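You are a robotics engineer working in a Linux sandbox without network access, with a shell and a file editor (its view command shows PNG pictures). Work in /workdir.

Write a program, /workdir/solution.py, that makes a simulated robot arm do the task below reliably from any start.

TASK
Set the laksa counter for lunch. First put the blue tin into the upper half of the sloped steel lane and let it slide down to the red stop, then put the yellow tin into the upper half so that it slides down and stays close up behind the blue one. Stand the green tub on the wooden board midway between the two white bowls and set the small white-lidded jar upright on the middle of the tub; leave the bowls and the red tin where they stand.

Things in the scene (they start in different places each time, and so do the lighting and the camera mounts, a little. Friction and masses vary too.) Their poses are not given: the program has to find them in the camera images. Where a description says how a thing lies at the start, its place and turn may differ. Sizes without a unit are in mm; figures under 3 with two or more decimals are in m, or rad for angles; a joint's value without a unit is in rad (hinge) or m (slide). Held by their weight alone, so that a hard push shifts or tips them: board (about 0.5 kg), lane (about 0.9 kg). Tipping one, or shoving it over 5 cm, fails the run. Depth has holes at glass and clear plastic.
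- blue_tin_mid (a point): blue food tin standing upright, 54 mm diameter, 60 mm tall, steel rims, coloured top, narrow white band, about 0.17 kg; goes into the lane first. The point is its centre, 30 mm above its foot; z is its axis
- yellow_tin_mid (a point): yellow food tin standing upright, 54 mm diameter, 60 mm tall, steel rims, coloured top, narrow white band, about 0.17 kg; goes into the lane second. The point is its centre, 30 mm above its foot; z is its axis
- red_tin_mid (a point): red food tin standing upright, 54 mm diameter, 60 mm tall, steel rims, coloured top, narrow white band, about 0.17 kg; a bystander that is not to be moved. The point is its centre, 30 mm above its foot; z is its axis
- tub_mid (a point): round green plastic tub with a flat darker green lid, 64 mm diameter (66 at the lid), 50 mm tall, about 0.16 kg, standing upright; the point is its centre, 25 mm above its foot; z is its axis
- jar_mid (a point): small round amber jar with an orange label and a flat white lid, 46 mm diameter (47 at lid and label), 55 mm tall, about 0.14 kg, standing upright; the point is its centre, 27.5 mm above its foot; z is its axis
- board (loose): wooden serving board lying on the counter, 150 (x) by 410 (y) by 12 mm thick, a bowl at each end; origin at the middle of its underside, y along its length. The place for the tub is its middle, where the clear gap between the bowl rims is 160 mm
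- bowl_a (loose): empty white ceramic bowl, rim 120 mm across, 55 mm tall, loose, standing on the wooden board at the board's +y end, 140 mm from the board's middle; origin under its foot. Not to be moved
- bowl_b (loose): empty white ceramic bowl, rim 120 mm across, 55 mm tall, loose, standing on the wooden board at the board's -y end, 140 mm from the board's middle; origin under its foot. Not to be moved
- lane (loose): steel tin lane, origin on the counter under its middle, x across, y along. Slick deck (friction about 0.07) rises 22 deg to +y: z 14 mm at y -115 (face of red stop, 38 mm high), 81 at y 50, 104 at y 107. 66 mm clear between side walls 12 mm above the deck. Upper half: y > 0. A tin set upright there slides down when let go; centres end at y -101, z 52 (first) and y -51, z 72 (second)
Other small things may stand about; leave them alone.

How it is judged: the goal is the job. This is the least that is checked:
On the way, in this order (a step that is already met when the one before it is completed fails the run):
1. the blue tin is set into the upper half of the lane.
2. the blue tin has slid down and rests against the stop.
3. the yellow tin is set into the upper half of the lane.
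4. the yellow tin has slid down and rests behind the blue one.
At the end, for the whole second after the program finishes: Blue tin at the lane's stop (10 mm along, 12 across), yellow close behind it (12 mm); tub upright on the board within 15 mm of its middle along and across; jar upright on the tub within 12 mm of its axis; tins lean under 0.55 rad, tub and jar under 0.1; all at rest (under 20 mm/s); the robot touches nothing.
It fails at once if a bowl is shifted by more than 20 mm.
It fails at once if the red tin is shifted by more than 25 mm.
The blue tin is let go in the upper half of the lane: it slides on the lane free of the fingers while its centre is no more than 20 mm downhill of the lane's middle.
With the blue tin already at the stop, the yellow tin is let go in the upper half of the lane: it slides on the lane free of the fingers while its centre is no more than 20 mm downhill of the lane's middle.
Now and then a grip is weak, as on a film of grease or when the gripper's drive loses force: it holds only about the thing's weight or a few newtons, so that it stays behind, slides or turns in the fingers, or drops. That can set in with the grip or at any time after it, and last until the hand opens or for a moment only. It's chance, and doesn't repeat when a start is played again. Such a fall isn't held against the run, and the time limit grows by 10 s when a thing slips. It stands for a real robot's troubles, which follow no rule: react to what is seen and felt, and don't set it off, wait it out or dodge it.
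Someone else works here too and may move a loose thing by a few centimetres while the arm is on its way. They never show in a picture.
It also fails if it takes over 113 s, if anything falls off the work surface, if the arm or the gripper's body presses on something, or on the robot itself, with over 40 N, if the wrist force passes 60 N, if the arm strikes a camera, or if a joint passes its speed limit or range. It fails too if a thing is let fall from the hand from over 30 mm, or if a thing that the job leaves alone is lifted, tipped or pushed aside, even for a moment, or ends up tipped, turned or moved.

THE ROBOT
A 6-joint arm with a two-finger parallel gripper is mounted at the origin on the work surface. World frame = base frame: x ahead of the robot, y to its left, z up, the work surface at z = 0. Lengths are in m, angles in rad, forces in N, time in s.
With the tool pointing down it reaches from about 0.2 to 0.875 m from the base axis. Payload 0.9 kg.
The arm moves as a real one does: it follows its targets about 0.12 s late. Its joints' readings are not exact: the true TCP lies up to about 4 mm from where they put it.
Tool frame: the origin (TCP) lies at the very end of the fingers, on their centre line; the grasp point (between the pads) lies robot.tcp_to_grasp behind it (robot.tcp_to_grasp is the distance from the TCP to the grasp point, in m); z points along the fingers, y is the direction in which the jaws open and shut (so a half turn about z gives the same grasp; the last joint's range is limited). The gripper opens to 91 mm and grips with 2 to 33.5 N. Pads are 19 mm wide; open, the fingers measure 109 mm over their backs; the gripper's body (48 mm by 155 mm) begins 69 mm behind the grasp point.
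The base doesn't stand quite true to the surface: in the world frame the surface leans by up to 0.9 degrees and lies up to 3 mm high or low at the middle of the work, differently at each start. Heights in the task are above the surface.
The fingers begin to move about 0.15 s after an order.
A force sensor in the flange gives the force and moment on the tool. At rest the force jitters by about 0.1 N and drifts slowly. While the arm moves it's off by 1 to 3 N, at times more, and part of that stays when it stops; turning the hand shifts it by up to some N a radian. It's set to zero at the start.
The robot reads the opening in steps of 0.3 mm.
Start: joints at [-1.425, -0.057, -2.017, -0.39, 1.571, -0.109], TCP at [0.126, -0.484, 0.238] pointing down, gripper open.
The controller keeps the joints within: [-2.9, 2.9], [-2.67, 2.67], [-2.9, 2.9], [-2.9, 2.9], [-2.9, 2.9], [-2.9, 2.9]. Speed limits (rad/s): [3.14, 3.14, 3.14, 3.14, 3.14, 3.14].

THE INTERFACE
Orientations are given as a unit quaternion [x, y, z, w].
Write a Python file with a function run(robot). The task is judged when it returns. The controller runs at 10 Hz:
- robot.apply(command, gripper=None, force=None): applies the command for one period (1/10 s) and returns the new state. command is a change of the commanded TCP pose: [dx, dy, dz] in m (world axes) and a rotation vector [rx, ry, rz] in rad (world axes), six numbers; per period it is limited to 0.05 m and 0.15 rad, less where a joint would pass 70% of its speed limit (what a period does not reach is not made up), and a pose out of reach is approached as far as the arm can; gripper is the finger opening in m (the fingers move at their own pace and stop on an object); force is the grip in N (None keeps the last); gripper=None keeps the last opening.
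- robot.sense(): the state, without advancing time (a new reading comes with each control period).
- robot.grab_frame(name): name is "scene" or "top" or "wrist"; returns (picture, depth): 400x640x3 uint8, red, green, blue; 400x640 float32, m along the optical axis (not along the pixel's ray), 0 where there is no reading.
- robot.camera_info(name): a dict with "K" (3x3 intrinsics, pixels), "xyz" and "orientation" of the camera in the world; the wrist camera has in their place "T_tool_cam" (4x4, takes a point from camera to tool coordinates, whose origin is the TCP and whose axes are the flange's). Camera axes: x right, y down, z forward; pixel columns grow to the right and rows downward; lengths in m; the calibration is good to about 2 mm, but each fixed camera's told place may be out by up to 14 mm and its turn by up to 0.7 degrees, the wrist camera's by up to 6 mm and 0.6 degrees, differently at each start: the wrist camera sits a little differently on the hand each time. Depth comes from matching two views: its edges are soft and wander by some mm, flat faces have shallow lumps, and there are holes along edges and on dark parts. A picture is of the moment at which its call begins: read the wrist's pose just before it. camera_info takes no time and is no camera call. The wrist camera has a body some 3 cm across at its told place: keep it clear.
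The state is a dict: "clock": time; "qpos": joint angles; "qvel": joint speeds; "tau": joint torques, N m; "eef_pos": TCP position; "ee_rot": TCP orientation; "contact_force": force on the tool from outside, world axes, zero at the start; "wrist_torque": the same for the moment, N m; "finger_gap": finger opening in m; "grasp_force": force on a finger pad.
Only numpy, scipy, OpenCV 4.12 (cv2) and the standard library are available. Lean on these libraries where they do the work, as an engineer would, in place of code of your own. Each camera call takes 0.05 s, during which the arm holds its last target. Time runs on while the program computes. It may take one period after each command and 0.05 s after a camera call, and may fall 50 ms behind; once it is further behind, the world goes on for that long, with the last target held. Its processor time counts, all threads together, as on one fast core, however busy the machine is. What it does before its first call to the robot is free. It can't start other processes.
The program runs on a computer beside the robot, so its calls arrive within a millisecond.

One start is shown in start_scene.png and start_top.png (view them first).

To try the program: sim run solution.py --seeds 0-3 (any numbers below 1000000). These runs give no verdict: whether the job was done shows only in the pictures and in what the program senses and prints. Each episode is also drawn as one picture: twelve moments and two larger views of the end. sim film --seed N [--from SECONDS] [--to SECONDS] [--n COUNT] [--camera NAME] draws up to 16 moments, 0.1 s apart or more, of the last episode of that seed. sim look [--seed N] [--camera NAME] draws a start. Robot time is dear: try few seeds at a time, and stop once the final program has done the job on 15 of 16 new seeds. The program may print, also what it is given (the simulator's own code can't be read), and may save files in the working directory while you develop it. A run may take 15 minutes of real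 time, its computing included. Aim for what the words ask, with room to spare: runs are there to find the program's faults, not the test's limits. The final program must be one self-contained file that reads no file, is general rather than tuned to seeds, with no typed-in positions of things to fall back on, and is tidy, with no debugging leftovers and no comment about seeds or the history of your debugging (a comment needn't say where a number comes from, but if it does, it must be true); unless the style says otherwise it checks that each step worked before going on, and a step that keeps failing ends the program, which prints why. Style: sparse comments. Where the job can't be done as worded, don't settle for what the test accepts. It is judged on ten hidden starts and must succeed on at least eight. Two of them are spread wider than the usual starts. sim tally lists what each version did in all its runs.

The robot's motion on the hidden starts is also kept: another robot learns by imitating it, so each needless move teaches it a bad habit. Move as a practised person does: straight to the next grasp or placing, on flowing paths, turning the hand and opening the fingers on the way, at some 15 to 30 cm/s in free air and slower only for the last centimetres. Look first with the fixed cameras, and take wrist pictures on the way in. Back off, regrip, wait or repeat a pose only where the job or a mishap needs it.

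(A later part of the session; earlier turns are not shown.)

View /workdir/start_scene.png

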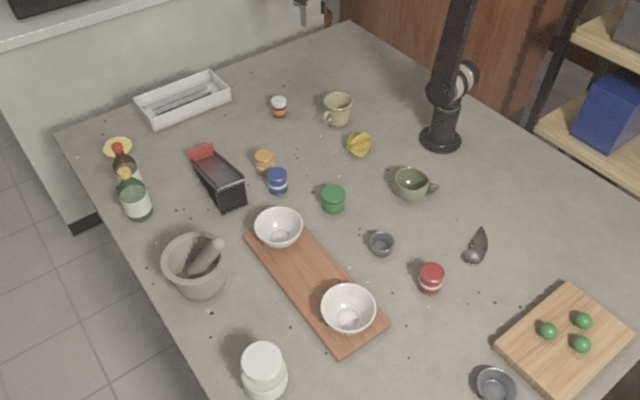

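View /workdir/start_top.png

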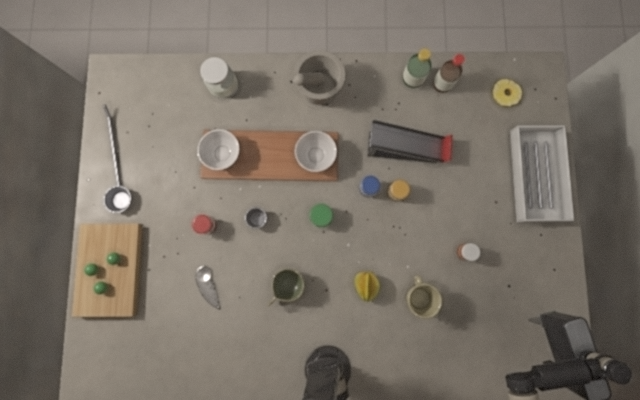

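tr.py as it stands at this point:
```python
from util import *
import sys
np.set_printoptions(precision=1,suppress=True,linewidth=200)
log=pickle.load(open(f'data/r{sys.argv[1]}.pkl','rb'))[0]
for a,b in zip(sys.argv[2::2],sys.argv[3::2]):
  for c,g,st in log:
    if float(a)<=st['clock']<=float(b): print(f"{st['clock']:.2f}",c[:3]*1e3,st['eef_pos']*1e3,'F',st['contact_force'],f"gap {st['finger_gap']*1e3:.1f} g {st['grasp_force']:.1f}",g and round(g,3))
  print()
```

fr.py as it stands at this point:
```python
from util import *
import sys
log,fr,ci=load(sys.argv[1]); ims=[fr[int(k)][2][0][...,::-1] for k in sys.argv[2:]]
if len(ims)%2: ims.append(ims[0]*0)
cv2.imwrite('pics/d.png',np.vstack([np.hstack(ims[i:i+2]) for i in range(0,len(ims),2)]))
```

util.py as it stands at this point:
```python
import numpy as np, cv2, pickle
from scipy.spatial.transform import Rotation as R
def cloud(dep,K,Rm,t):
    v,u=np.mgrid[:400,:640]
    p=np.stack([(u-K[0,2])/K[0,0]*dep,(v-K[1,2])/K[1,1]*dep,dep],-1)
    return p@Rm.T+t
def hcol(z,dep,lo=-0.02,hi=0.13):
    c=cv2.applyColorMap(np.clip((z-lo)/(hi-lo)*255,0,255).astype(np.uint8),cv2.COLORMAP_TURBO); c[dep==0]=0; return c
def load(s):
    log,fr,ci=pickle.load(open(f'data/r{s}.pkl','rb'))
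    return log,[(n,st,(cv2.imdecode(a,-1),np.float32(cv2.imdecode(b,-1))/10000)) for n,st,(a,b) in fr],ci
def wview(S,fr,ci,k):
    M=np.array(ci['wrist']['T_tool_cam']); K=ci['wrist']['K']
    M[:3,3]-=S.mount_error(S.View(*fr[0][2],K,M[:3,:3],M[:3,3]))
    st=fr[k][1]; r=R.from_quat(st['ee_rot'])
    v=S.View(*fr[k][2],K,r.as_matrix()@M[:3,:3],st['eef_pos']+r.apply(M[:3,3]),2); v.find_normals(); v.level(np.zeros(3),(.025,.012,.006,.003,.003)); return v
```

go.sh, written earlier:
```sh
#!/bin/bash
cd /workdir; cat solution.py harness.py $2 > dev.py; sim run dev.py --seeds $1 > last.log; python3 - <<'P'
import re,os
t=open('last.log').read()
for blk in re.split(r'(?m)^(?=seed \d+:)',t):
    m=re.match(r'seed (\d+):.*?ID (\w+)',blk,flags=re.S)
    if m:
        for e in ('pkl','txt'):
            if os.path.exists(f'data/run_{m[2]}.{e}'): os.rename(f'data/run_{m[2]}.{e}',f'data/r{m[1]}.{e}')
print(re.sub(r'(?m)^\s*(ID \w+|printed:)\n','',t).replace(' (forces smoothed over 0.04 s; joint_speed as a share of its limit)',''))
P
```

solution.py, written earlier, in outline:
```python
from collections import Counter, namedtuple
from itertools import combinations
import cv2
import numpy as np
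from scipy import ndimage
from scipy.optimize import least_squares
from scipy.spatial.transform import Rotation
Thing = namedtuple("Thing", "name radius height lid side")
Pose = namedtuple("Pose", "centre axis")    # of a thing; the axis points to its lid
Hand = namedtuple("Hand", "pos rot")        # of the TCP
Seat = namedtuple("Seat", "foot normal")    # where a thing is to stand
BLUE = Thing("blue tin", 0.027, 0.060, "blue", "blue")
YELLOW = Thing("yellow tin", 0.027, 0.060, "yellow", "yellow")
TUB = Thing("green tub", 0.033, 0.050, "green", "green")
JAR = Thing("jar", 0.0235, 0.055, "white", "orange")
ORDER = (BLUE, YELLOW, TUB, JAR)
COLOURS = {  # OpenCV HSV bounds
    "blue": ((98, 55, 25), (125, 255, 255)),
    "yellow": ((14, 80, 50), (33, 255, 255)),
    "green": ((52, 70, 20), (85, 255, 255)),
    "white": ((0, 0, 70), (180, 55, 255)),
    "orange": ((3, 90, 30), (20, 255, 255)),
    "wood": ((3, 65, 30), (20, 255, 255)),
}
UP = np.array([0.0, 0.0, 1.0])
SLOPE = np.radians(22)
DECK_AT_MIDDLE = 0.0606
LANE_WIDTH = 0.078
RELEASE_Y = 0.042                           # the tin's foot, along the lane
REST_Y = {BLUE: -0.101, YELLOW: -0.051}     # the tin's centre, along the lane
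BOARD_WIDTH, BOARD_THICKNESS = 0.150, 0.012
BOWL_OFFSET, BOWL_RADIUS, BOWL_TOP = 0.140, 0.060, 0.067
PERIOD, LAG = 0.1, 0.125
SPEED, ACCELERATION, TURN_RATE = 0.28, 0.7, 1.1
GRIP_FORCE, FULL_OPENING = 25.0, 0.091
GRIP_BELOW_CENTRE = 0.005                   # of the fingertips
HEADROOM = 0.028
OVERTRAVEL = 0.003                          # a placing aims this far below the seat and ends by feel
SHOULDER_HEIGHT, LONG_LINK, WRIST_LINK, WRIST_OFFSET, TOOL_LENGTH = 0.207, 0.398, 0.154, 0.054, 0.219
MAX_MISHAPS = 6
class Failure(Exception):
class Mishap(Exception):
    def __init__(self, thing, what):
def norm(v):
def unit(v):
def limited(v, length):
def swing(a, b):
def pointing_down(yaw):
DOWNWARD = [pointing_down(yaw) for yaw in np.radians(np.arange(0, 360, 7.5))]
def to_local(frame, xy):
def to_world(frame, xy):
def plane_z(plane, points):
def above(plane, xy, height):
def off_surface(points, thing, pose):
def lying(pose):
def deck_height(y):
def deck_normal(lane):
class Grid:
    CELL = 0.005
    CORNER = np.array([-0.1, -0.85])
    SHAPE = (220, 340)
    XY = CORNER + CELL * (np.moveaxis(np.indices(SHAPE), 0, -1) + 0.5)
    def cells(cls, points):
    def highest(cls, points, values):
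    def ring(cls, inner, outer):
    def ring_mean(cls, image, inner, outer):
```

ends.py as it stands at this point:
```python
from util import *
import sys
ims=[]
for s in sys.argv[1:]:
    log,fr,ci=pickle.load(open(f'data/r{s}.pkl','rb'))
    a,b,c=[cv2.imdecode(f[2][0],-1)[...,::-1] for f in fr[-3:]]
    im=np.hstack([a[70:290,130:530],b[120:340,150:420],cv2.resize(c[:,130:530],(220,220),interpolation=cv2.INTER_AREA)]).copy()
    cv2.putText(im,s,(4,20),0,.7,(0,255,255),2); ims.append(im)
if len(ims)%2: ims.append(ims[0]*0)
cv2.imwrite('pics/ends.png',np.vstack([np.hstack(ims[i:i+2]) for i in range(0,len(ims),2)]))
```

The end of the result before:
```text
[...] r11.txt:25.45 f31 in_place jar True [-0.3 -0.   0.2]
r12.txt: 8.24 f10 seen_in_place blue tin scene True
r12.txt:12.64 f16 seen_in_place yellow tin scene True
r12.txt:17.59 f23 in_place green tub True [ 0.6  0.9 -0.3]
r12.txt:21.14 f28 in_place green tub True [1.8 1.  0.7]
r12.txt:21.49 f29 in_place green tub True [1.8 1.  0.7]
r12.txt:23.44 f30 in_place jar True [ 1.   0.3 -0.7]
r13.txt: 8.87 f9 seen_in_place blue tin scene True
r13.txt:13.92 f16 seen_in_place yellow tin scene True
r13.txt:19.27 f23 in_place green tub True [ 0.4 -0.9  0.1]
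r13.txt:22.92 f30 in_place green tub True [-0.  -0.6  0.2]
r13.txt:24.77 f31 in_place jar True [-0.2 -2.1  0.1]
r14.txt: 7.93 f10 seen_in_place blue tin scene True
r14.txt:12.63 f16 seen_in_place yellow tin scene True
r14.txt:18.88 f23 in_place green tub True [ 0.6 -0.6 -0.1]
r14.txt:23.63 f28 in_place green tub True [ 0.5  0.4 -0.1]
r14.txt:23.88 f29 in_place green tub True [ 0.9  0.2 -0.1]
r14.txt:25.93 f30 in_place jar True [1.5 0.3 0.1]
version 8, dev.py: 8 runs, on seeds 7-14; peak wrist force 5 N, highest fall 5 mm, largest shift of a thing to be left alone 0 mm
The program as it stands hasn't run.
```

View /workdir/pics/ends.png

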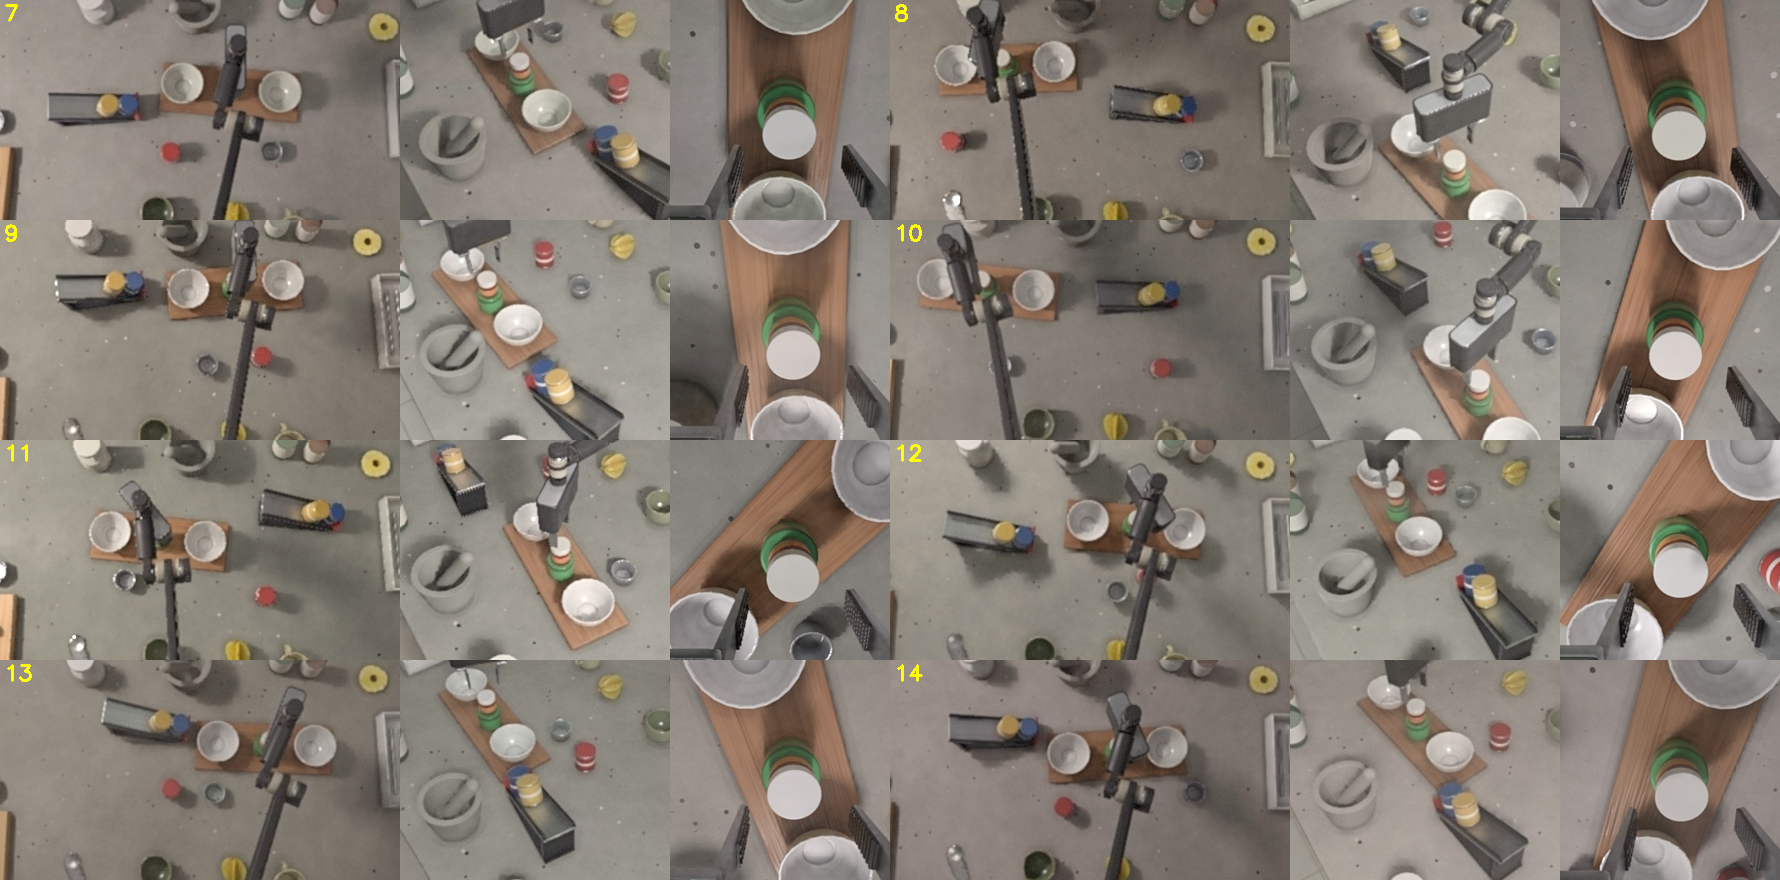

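```bash
cd /workdir; cat > slips.py <<'E'
import sys,re,pickle,numpy as np
for s in sys.argv[1:]:
    t=open(f'data/r{s}.txt').read()
    for l in t.splitlines():
        m=re.search(r'see_held \w+ \[(.*)\] (\S+)',l)
        if m:
            v=[float(x) for x in m[1].split()]
            if abs(v[2]+5)>2.5 or abs(v[0])>3.5 or abs(float(m[2]))>2.5: print(s,l)
    log=pickle.load(open(f'data/r{s}.pkl','rb'))[0]; cl=False;w=[]
    for c,g,st in log:
        if g is not None: cl=g==0
        elif cl and st['grasp_force']<20: w.append((round(st['clock'],1),round(st['grasp_force'],1)))
    if w: print(s,'weak',w)
E
python3 slips.py $(seq 1 14)
cat > x_drop.py <<'E'
_carry=Job.carry
_done=set()
def _c(self,thing,aside=None):
    rng=np.random.default_rng(int(abs(self.robot.camera_info('top')['xyz'][0])*1e6)+ORDER.index(thing))
    if not aside and thing not in _done and rng.random()<.7:
        mt=self.move_to; frac=rng.uniform(.05,.9); r=self.robot; ap=r.apply
        def move_to(*a,**k):
            m=mt(*a,**k); del self.move_to; n=[0]
            def apply(c,gripper=None,force=None):
                if m.gone>frac*m.s[-1]:
                    n[0]+=1
                    if n[0]==1: print(f'inject {thing.name} {self.arm.clock:.1f} {frac:.2f}')
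                    if n[0]<=2: gripper=2*thing.radius+.002
                    else: gripper=gripper or 0.0; del r.apply
                return ap(c,gripper=gripper,force=force)
            r.apply=apply
            return m
        self.move_to=move_to
    _done.add(thing)
    return _carry(self,thing,aside)
Job.carry=_c
E
./go.sh 15-17 x_drop.py
```

```text
3 weak [(24.6, 14.9), (24.7, 14.8), (24.8, 14.8), (24.9, 14.8), (25.0, 14.8), (25.1, 14.8), (25.3, 14.8), (25.4, 14.8), (25.5, 14.8), (25.6, 14.8), (25.7, 14.8), (25.8, 14.8), (25.9, 14.8), (26.0, 14.8), (26.1, 14.8), (26.2, 14.8), (26.3, 14.8)]
10  5.35 f8 see_held None [ 1.6 -0.   0. ] -1.4
10 weak [(5.0, 18.2)]
seed 15: ran (49.67 s, 0.52 s of it while the program computed)
  peaks: {'wrist_N': 3.25, 'joint_speed': 0.35}
    inject blue tin 4.8 0.23
    5.3 s: the blue tin slipped out of the fingers
    inject yellow tin 14.0 0.50
    14.6 s: the yellow tin slipped out of the fingers
    19.6 s: standing the yellow tin up
    inject green tub 32.0 0.07
    32.5 s: the green tub slipped out of the fingers
    inject jar 40.9 0.64
    41.5 s: the jar slipped out of the fingers
    The counter is set.
seed 16: ran (63.91 s, 0.66 s of it while the program computed)
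  peaks: {'wrist_N': 34.11, 'joint_speed': 0.65}; upsets: ['blue_tin was moved 20 mm at 1.5 s']
    inject blue tin 4.9 0.68
    5.4 s: the blue tin slipped out of the fingers
    10.3 s: the blue tin is not where it was
    13.9 s: standing the blue tin up
    20.2 s: the blue tin is not where it was
    24.6 s: the blue tin could not be reached: the hand met something
    27.9 s: standing the blue tin up
    inject green tub 47.7 0.87
    48.1 s: the green tub met something above its place
    48.4 s: the green tub slipped out of the fingers
    inject jar 54.1 0.31
    54.6 s: the jar slipped out of the fingers
    The counter is set.
seed 17: ran (45.64 s, 0.54 s of it while the program computed)
  peaks: {'wrist_N': 4.77, 'joint_speed': 0.32}
    inject blue tin 5.1 0.61
    5.6 s: the blue tin slipped out of the fingers
    inject jar 30.0 0.56
    30.5 s: the jar slipped out of the fingers
    Stopped: the jar cannot be found.
seed 15 drawn, picture: /workdir/pics/film_46_15.png
seed 16 drawn, picture: /workdir/pics/film_46_16.png
seed 17 drawn, picture: /workdir/pics/film_46_17.png
3 run
```

```bash
cd /workdir; sim tally | tail -2; awk '$1>5 && $1<34' data/r16.txt | grep -v see_held | cut -c1-130; awk '$1>30' data/r17.txt; sim film --seed 16 --from 5 --to 32 --n 16; python3 ends.py 15 16 17; python3 tr.py 10 4.7 5.5
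```

View /workdir/pics/ends.png

```text
version 9, dev.py: 3 runs, on seeds 15-17; peak wrist force 34 N, highest fall 97 mm, largest shift of a thing to be left alone 0 mm
The program as it stands hasn't run.
 5.07 f7 see_fixture lane False [588.3 187.7 113.4] tcp [563.5 112.  165.6]
 6.02 f7 let_go blue tin err [ 0.9 -1.7  0.5]
 6.02 f8 watch blue tin False [575.1 166.6 169.8] [  0.   0. 100.]
 6.02 f10 leads blue tin [[581.8  88.8]
 7.52 f12 watch blue tin True [606.9 101.5  55.9] [99.4 10.6  0. ]
 7.52 f12 in_place blue tin False [ 7.1 14.1 -3.3]
 7.67 f13 see_thing blue tin True [607.2 101.4  55.9] [57.   5.8] tcp [582.   88.7 156.1]
 9.32 f14 see_thing blue tin True [611.4 101.2  55.2] [57.1  4.9] tcp [599.5  99.3 125.4]
 9.67 f15 see_thing blue tin True [622.8 102.9  55.3] [57.1  4.8] tcp [606.5 101.3  93.4]
10.52 f15 let_go blue tin err [-0.   0.3  0.2]
10.67 f17 watch blue tin True [611.5 101.3  55. ] [-99.6  -8.2  -3.2]
10.67 f17 in_place blue tin False [11.8 14.  -4.1]
11.12 f18 see_thing blue tin True [611.2 101.1  55.4] [-57.1  -4.6] tcp [608.  101.4 148.9]
12.57 f19 see_thing blue tin True [605.9 100.8  55.1] [-57.   -5.9] tcp [617.1 101.6 123.8]
12.92 f20 see_thing blue tin True [606.1 100.8  54.9] [-57.   -5.9] tcp [611.5 101.1  92.5]
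13.87 f20 pick blue tin gap 52.8 held [-0.  -0.  -9.6] q6 -0.03 est -0.03
17.07 f24 let_go blue tin err [-1.3 -0.4  0. ]
17.87 f25 see_thing blue tin False [612.5  62.5  36.3] [0. 0.] tcp [609.3  61.7 150.6]
18.02 f26 see_thing blue tin False [612.5  62.5  36.3] [0. 0.] tcp [610.8  61.8 157.7]
18.17 f27 see_thing blue tin False [612.5  62.5  36.3] [0. 0.] tcp [612.2  61.9 160. ]
18.32 f28 see_thing blue tin False [612.5  62.5  36.3] [0. 0.] tcp [612.5  62.2 156.7]
18.47 f29 see_thing blue tin False [612.5  62.5  36.3] [0. 0.] tcp [612.5  62.3 152.2]
18.62 f30 see_thing blue tin False [612.5  62.5  36.3] [0. 0.] tcp [612.7  62.3 147.1]
18.77 f31 see_thing blue tin False [612.5  62.5  36.3] [0. 0.] tcp [612.8  62.3 140.5]
18.92 f32 see_thing blue tin False [612.5  62.5  36.3] [0. 0.] tcp [612.1  60.9 130.2]
19.07 f33 see_thing blue tin False [612.5  62.5  36.3] [0. 0.] tcp [612.9  61.  114.8]
19.22 f34 see_thing blue tin False [612.5  62.5  36.3] [0. 0.] tcp [612.4  61.4  92.3]
19.37 f35 see_thing blue tin False [612.5  62.5  36.3] [0. 0.] tcp [612.3  61.7  75.2]
19.52 f36 see_thing blue tin False [612.5  62.5  36.3] [0. 0.] tcp [611.8  62.1  61.3]
20.37 f36 let_go blue tin err [-0.2 -0.1 -1.7]
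21.22 f40 watch blue tin True [533.  -27.6  34.6] [ 28.2 -95.9   1.8]
21.22 f40 in_place blue tin False [ -66.7 -114.9  -24.3]
22.87 f41 see_thing blue tin True [532.5 -27.1  34.4] [ 17.9 -54.4] tcp [562.6  11.  151.4]
23.52 f42 see_thing blue tin True [533.6 -27.9  34. ] [ 17.5 -54.5] tcp [538.8 -14.9 114.5]
24.77 f42 let_go blue tin err [-1.2 -0.1 -2.8]
24.92 f44 watch blue tin True [564.6 -17.7  33.7] [-29.   95.7  -1.4]
24.92 f44 in_place blue tin False [ -35.2 -105.   -24.6]
25.07 f45 see_thing blue tin True [564.5 -17.7  33.8] [-16.8  54.8] tcp [537.5 -21.6 108.4]
26.42 f46 see_thing blue tin True [562.   -9.1  33.5] [-16.7  54.8] tcp [565.8 -20.6  96.8]
26.87 f47 see_thing blue tin False [562.   -9.1  33.5] [-16.7  54.8] tcp [563.  -15.5  63.2]
27.92 f47 pick blue tin gap 53.5 held [ -0.   -0.  -10.5] q6 -1.81 est -1.81
31.37 f50 let_go blue tin err [ 0.4 -0.2  1.1]
31.47 f51 see_thing blue tin True [ 513.1 -142.9   37.3] [-0.1  0.4] tcp [ 511.6 -133.2   36.9]
32.42 f52 see_thing blue tin True [ 513.1 -140.7   38.4] [-0.1  0.4] tcp [ 512.8 -136.7   99.4]
32.97 f53 see_thing blue tin True [ 512.9 -138.4   38.5] [-0.1  0.6] tcp [ 514.8 -138.2   76.6]
 [ 575.  -113.9]]
31.08 f38 let_go jar err [-0.1 -0.7 -0.2]
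31.08 f39 watch jar False [565.9 -75.1 170.3] [  0.   0. 100.]
31.08 f41 leads jar [[ 438.7  -68.2]
 [ 557.5 -263.9]]
32.53 f42 watch jar False [565.9 -75.1 170.3] [  0.   0. 100.]
34.08 f43 watch jar False [565.9 -75.1 170.3] [  0.   0. 100.]
35.43 f44 watch jar False [565.9 -75.1 170.3] [  0.   0. 100.]
35.43 f46 leads jar [[ 439.1  -69.3]
 [ 556.6 -265.8]]
36.68 f47 watch jar False [565.9 -75.1 170.3] [  0.   0. 100.]
38.23 f48 watch jar False [565.9 -75.1 170.3] [  0.   0. 100.]
40.38 f49 watch jar False [565.9 -75.1 170.3] [  0.   0. 100.]
40.38 f51 leads jar [[444.7 -67.2]
 [440.4 -64.5]]
41.93 f52 watch jar False [565.9 -75.1 170.3] [  0.   0. 100.]
42.28 f53 watch jar False [565.9 -75.1 170.3] [  0.   0. 100.]
43.73 f54 watch jar False [565.9 -75.1 170.3] [  0.   0. 100.]
picture: /workdir/pics/part_0_16.png
4.70 [ 6.3 -9.4 21.7] [521.3  15.4 120.4] F [-1.5 -1.  -3.3] gap 53.5 g 25.0 None
4.80 [ 11.9 -17.9  14.9] [528.    7.4 142.5] F [-1.1 -0.1 -0.5] gap 53.5 g 25.0 None
4.90 [ 13.7 -21.    6.9] [538.5  -9.5 159. ] F [-1.7  1.5 -1.7] gap 53.5 g 25.0 None
5.00 [ 15.2 -23.    2.4] [551.7 -29.4 168.7] F [-0.8  0.1 -0.6] gap 53.8 g 18.2 None
5.15 [ 16.2 -22.6  -0.7] [568.4 -57.6 172.7] F [-3.  -0.5 -1.9] gap 53.5 g 25.0 None
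5.25 [ 14.6 -20.   -5.9] [581.9 -75.  171.9] F [-1.   1.  -1.5] gap 53.5 g 25.0 None
5.35 [  8.1 -11.  -10.8] [595.2 -95.9 167. ] F [ 0.  -1.8 -1.6] gap 53.5 g 25.0 None
5.50 [ 4.  -2.8 -9.6] [ 605.2 -109.9  155.4] F [-0.4  0.7 -1.6] gap 53.5 g 25.0 None
```

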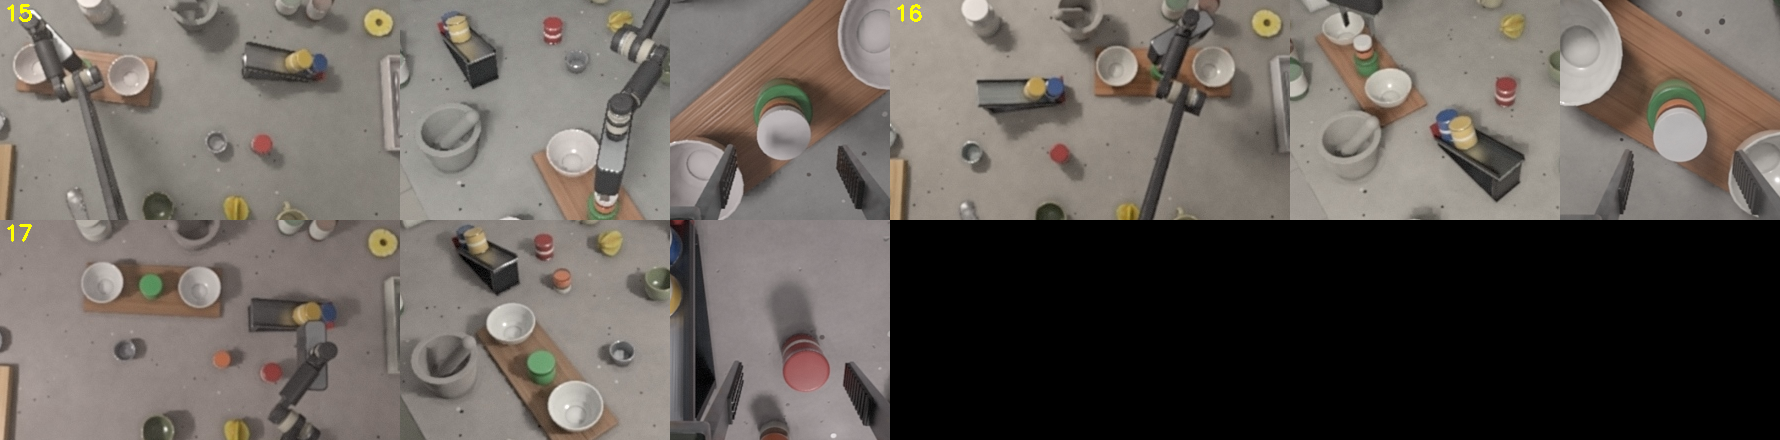

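```bash
cd /workdir; python3 fr.py 16 14 15 21 24 42 43; python3 tr.py 16 9.3 10.1 16.2 17.3 23.4 24.4
```

View /workdir/pics/part_0_16.png

View /workdir/pics/d.png

```text
9.32 [ 1.8  1.2 -9.9] [599.5  99.3 125.4] F [ 1.4  1.9 -0.4] gap 66.0 g 0.0 0.066
9.47 [  4.8   0.2 -10.6] [600.7 103.3 115.6] F [ 1.6  3.6 -1. ] gap 66.0 g 0.0 0.066
9.57 [  0.1  -0.4 -16.9] [604.8 102.6 106.9] F [ 1.8  2.9 -0.2] gap 66.0 g 0.0 0.066
9.67 [ -0.   -0.2 -12. ] [606.5 101.3  93.4] F [ 1.3  2.6 -1. ] gap 66.0 g 0.0 0.066
9.82 [ 0.7  0.5 16.6] [605.3  98.9  80.8] F [ 2.2  2.3 -1.7] gap 66.0 g 0.0 None
9.92 [0. 0. 7.] [605.3  99.5  88.3] F [ 2.2  2.5 -1.5] gap 66.0 g 0.0 None
10.02 [0.1 0.2 6.7] [606.4  99.9  98.2] F [ 1.7  3.1 -0.8] gap 66.0 g 0.0 None

16.27 [ -0.   -0.3 -23.4] [605.5  61.2 148.9] F [ 0.5  2.  -2.6] gap 52.8 g 25.0 None
16.37 [ -0.   -0.2 -27.6] [606.9  60.4 131.1] F [ 0.6  4.1 -2.2] gap 52.8 g 25.0 None
16.47 [ -0.2  -0.1 -19.1] [606.3  60.  106.4] F [ 0.4  3.8 -3.4] gap 52.8 g 25.0 None
16.62 [ -0.1  -0.1 -14.7] [605.6  59.5  81.7] F [ 0.4  3.  -2.1] gap 52.8 g 25.0 None
16.72 [ -0.    0.  -10.9] [608.8  57.9  77.4] F [-1.4  1.8 25.8] gap 52.8 g 25.1 None
16.87 [0. 0. 0.] [614.1  58.   76.3] F [-3.8  2.  32.5] gap 53.1 g 25.2 0.078
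16.97 [0. 0. 0.] [615.6  57.   71. ] F [ 2.9 -0.1  9.1] gap 56.4 g 4.2 0.078
17.07 [0. 0. 0.] [606.9  58.3  58.2] F [ 0.5  3.5 -3.2] gap 69.3 g 0.1 0.078
17.17 [0. 0. 7.] [605.6  57.7  56.2] F [ 1.4  2.6 -2.5] gap 76.9 g 0.3 None
17.27 [ 0.4  0.1 14.1] [603.6  57.5  59.1] F [ 0.1  2.3 -3.9] gap 77.9 g 0.3 None

23.42 [ -5.8  -5.9 -11.4] [543.5  -9.3 125.7] F [0.7 5.3 4.3] gap 66.0 g 0.0 0.066
23.52 [ -5.4  -5.2 -19.6] [538.8 -14.9 114.5] F [-0.7  6.2  3.7] gap 66.0 g 0.0 0.066
23.67 [  0.5  -1.1 -19.3] [534.1 -20.8  94.8] F [0.2 6.5 4. ] gap 66.0 g 0.0 0.066
23.77 [ -0.4   0.  -13.5] [533.4 -22.1  79. ] F [-1.6  6.8  3.2] gap 66.0 g 0.0 0.066
23.87 [ -0.2   0.  -10.3] [536.5 -21.6  69. ] F [-2.1  6.2 27.7] gap 66.0 g 12.5 0.066
23.97 [ 4.   0.5 18.8] [543.8 -21.6  69.5] F [-1.3  6.6 22.4] gap 66.0 g 10.1 None
24.07 [0. 0. 7.] [537.9 -21.9  69.9] F [-1.8  6.2  6.8] gap 66.0 g 1.9 None
24.17 [ 0.   0.1 14. ] [534.5 -21.7  74.3] F [-0.9  6.8  2.6] gap 66.0 g 0.0 None
24.27 [0.5 0.  7.9] [534.8 -22.   85.2] F [-0.4  7.   2.9] gap 66.0 g 0.0 None
24.37 [0.4 0.1 5.5] [535.6 -21.6  94.5] F [-0.5  8.2  2.5] gap 66.0 g 0.0 None
```

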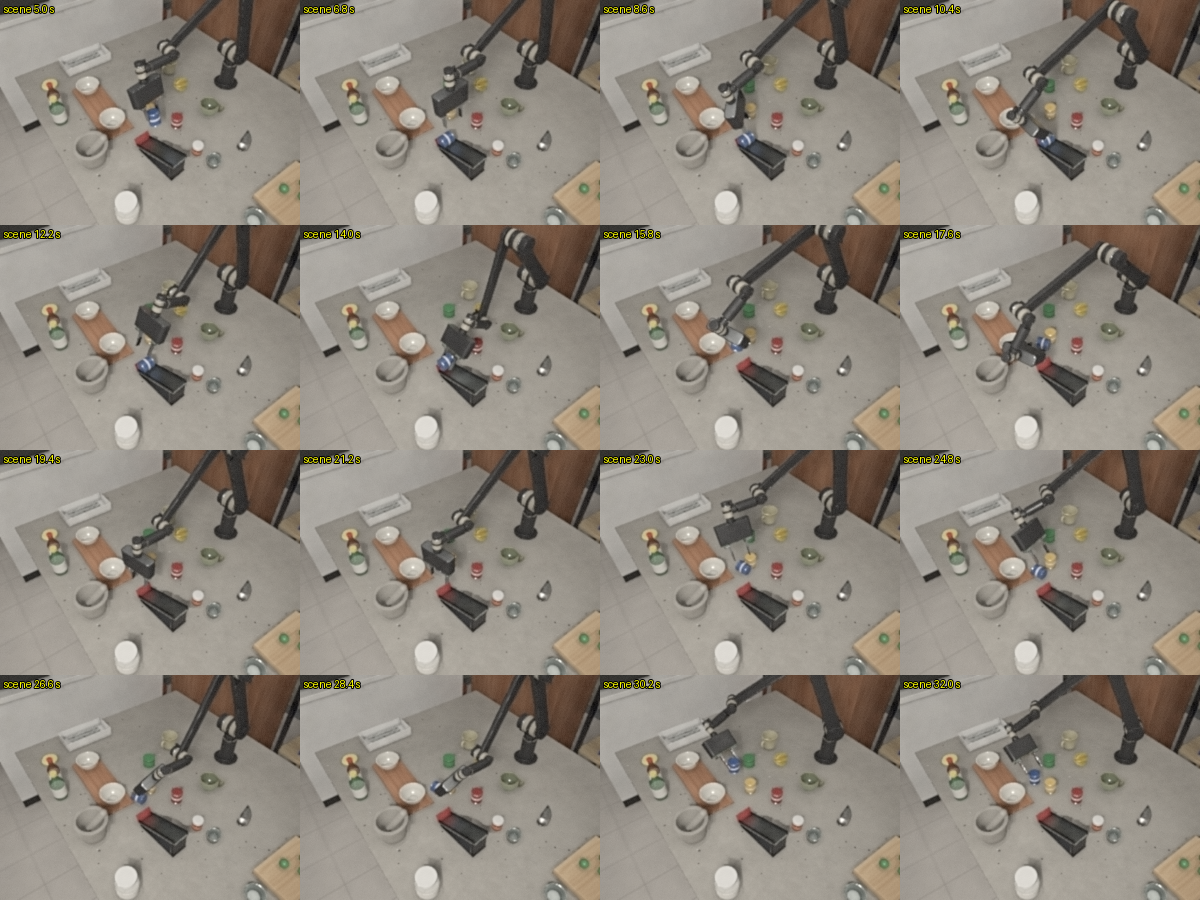

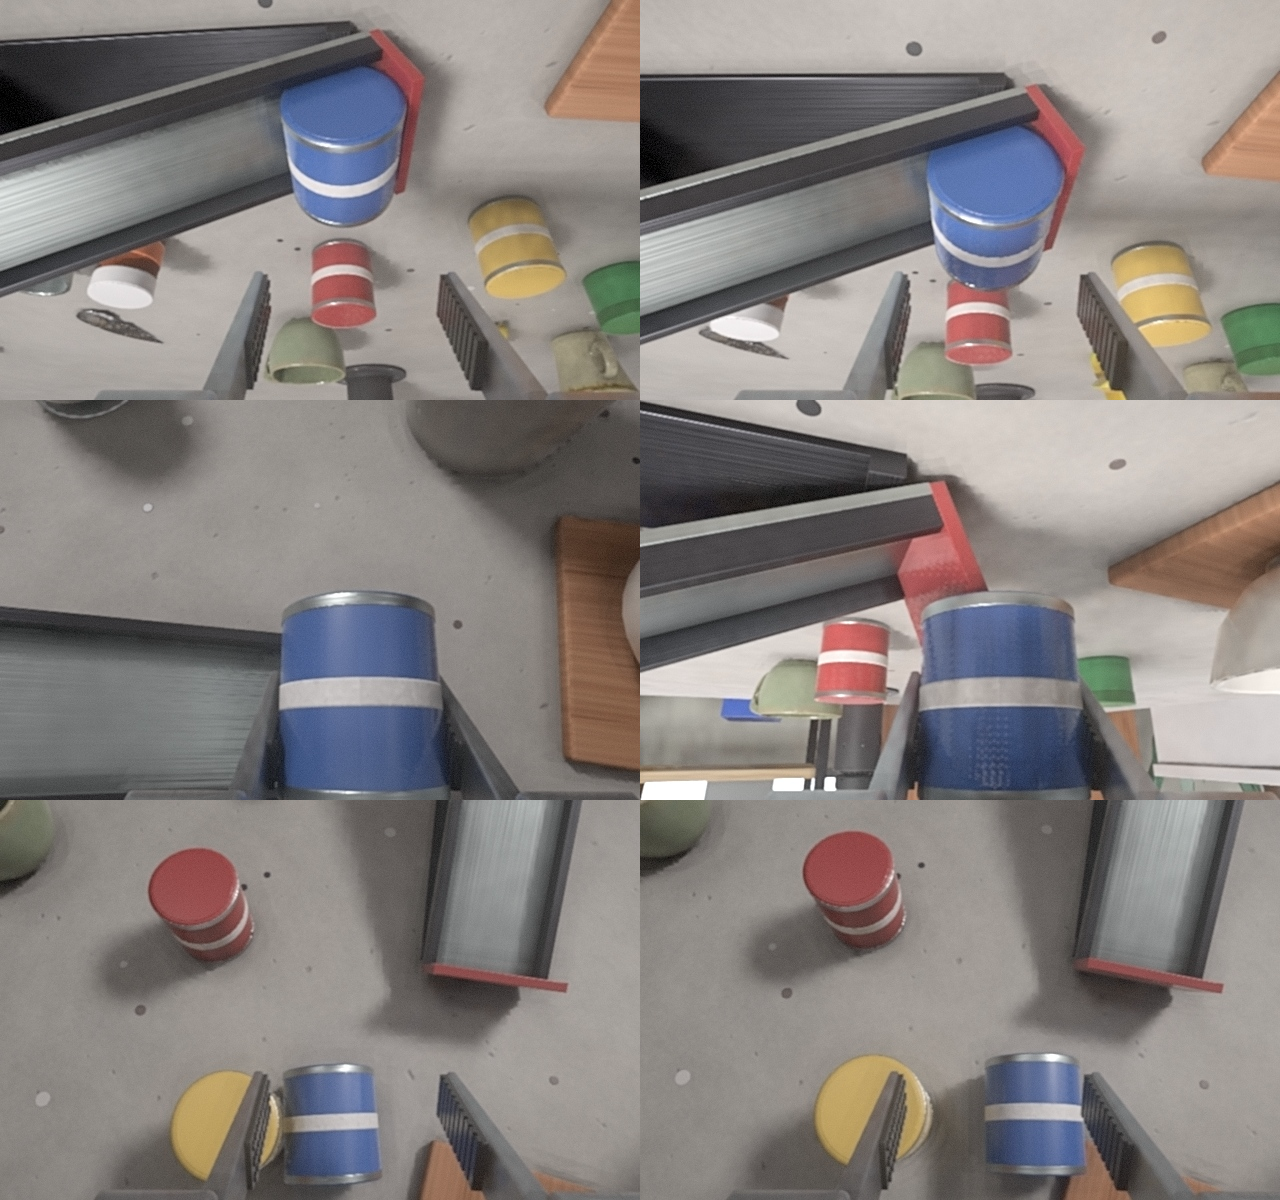

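```bash
cd /workdir; python3 - <<'E'
from util import *
import solution as S,re
np.set_printoptions(precision=2,suppress=True,linewidth=220)
log,fr,ci=load(17); ims=[]
for k in (42,52):
    v=wview(S,fr,ci,k); ims.append(np.hstack([fr[k][2][0][...,::-1],cv2.resize(hcol(v.height,v.valid),None,fx=2,fy=2,interpolation=0)])[100:380])
cv2.imwrite('pics/d.png',np.vstack(ims))
for s in range(3,18):
    log,fr,ci=load(s); out=[]
    for k,c in re.findall(r'f(\d+) see_thing green tub True \[(.*?)\]',open(f'data/r{s}.txt').read())[:5]:
        v=wview(S,fr,ci,int(k)); p=S.Pose(np.array(c.split(),float)/1e3,S.UP)
        m=v.valid&(abs(S.off_surface(v.points,S.TUB,p))<.0025)&(abs(v.normals[...,2])<.5); a=(v.points[m]-p.centre)[:,2]; V=v.hsv[m][:,2]
        f=lambda x: np.median(V[abs(a-x)<.002]) if (abs(a-x)<.002).sum()>5 else np.nan
        out.append(f'{f(.019)/f(.011):.2f}/{f(-.019)/f(-.011):.2f}')
    print(s,out)
E
```

View /workdir/pics/d.png

```text
3 ['nan/nan', 'nan/nan', '0.80/0.78', 'nan/0.84', 'nan/nan']
4 ['nan/nan', 'nan/nan', 'nan/0.79', '0.92/0.84', 'nan/nan']
5 ['0.74/0.86', '0.89/nan', 'nan/0.71', '0.84/nan', 'nan/nan']
6 ['1.04/0.83', 'nan/nan', 'nan/0.82', 'nan/0.84', 'nan/nan']
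7 ['0.83/0.79', 'nan/nan', 'nan/nan', 'nan/0.82', 'nan/nan']
8 ['0.73/0.79', '0.90/0.84', 'nan/0.86', 'nan/0.84', 'nan/nan']
9 ['0.81/0.90', '0.87/0.88', '0.95/0.91', '0.89/0.91', 'nan/nan']
10 ['0.86/0.79', '1.01/0.83', 'nan/0.83', 'nan/0.85', 'nan/nan']
11 ['1.01/0.83', 'nan/0.86', '0.88/0.82', '0.87/0.89', 'nan/1.01']
12 ['nan/nan', 'nan/nan', 'nan/0.79', 'nan/0.73', '0.75/0.82']
13 ['nan/nan', 'nan/nan', '0.88/0.86', '0.90/0.85', 'nan/0.90']
14 ['nan/nan', 'nan/nan', '0.81/0.86', '0.83/0.86', 'nan/nan']
15 ['0.93/1.02', '1.10/0.92', '1.11/0.90', 'nan/nan', 'nan/nan']
16 ['0.82/0.88', '0.88/0.88', '0.90/0.96', '0.89/0.92', 'nan/nan']
17 ['0.82/0.85', '0.83/0.86', 'nan/nan', 'nan/0.80']
```

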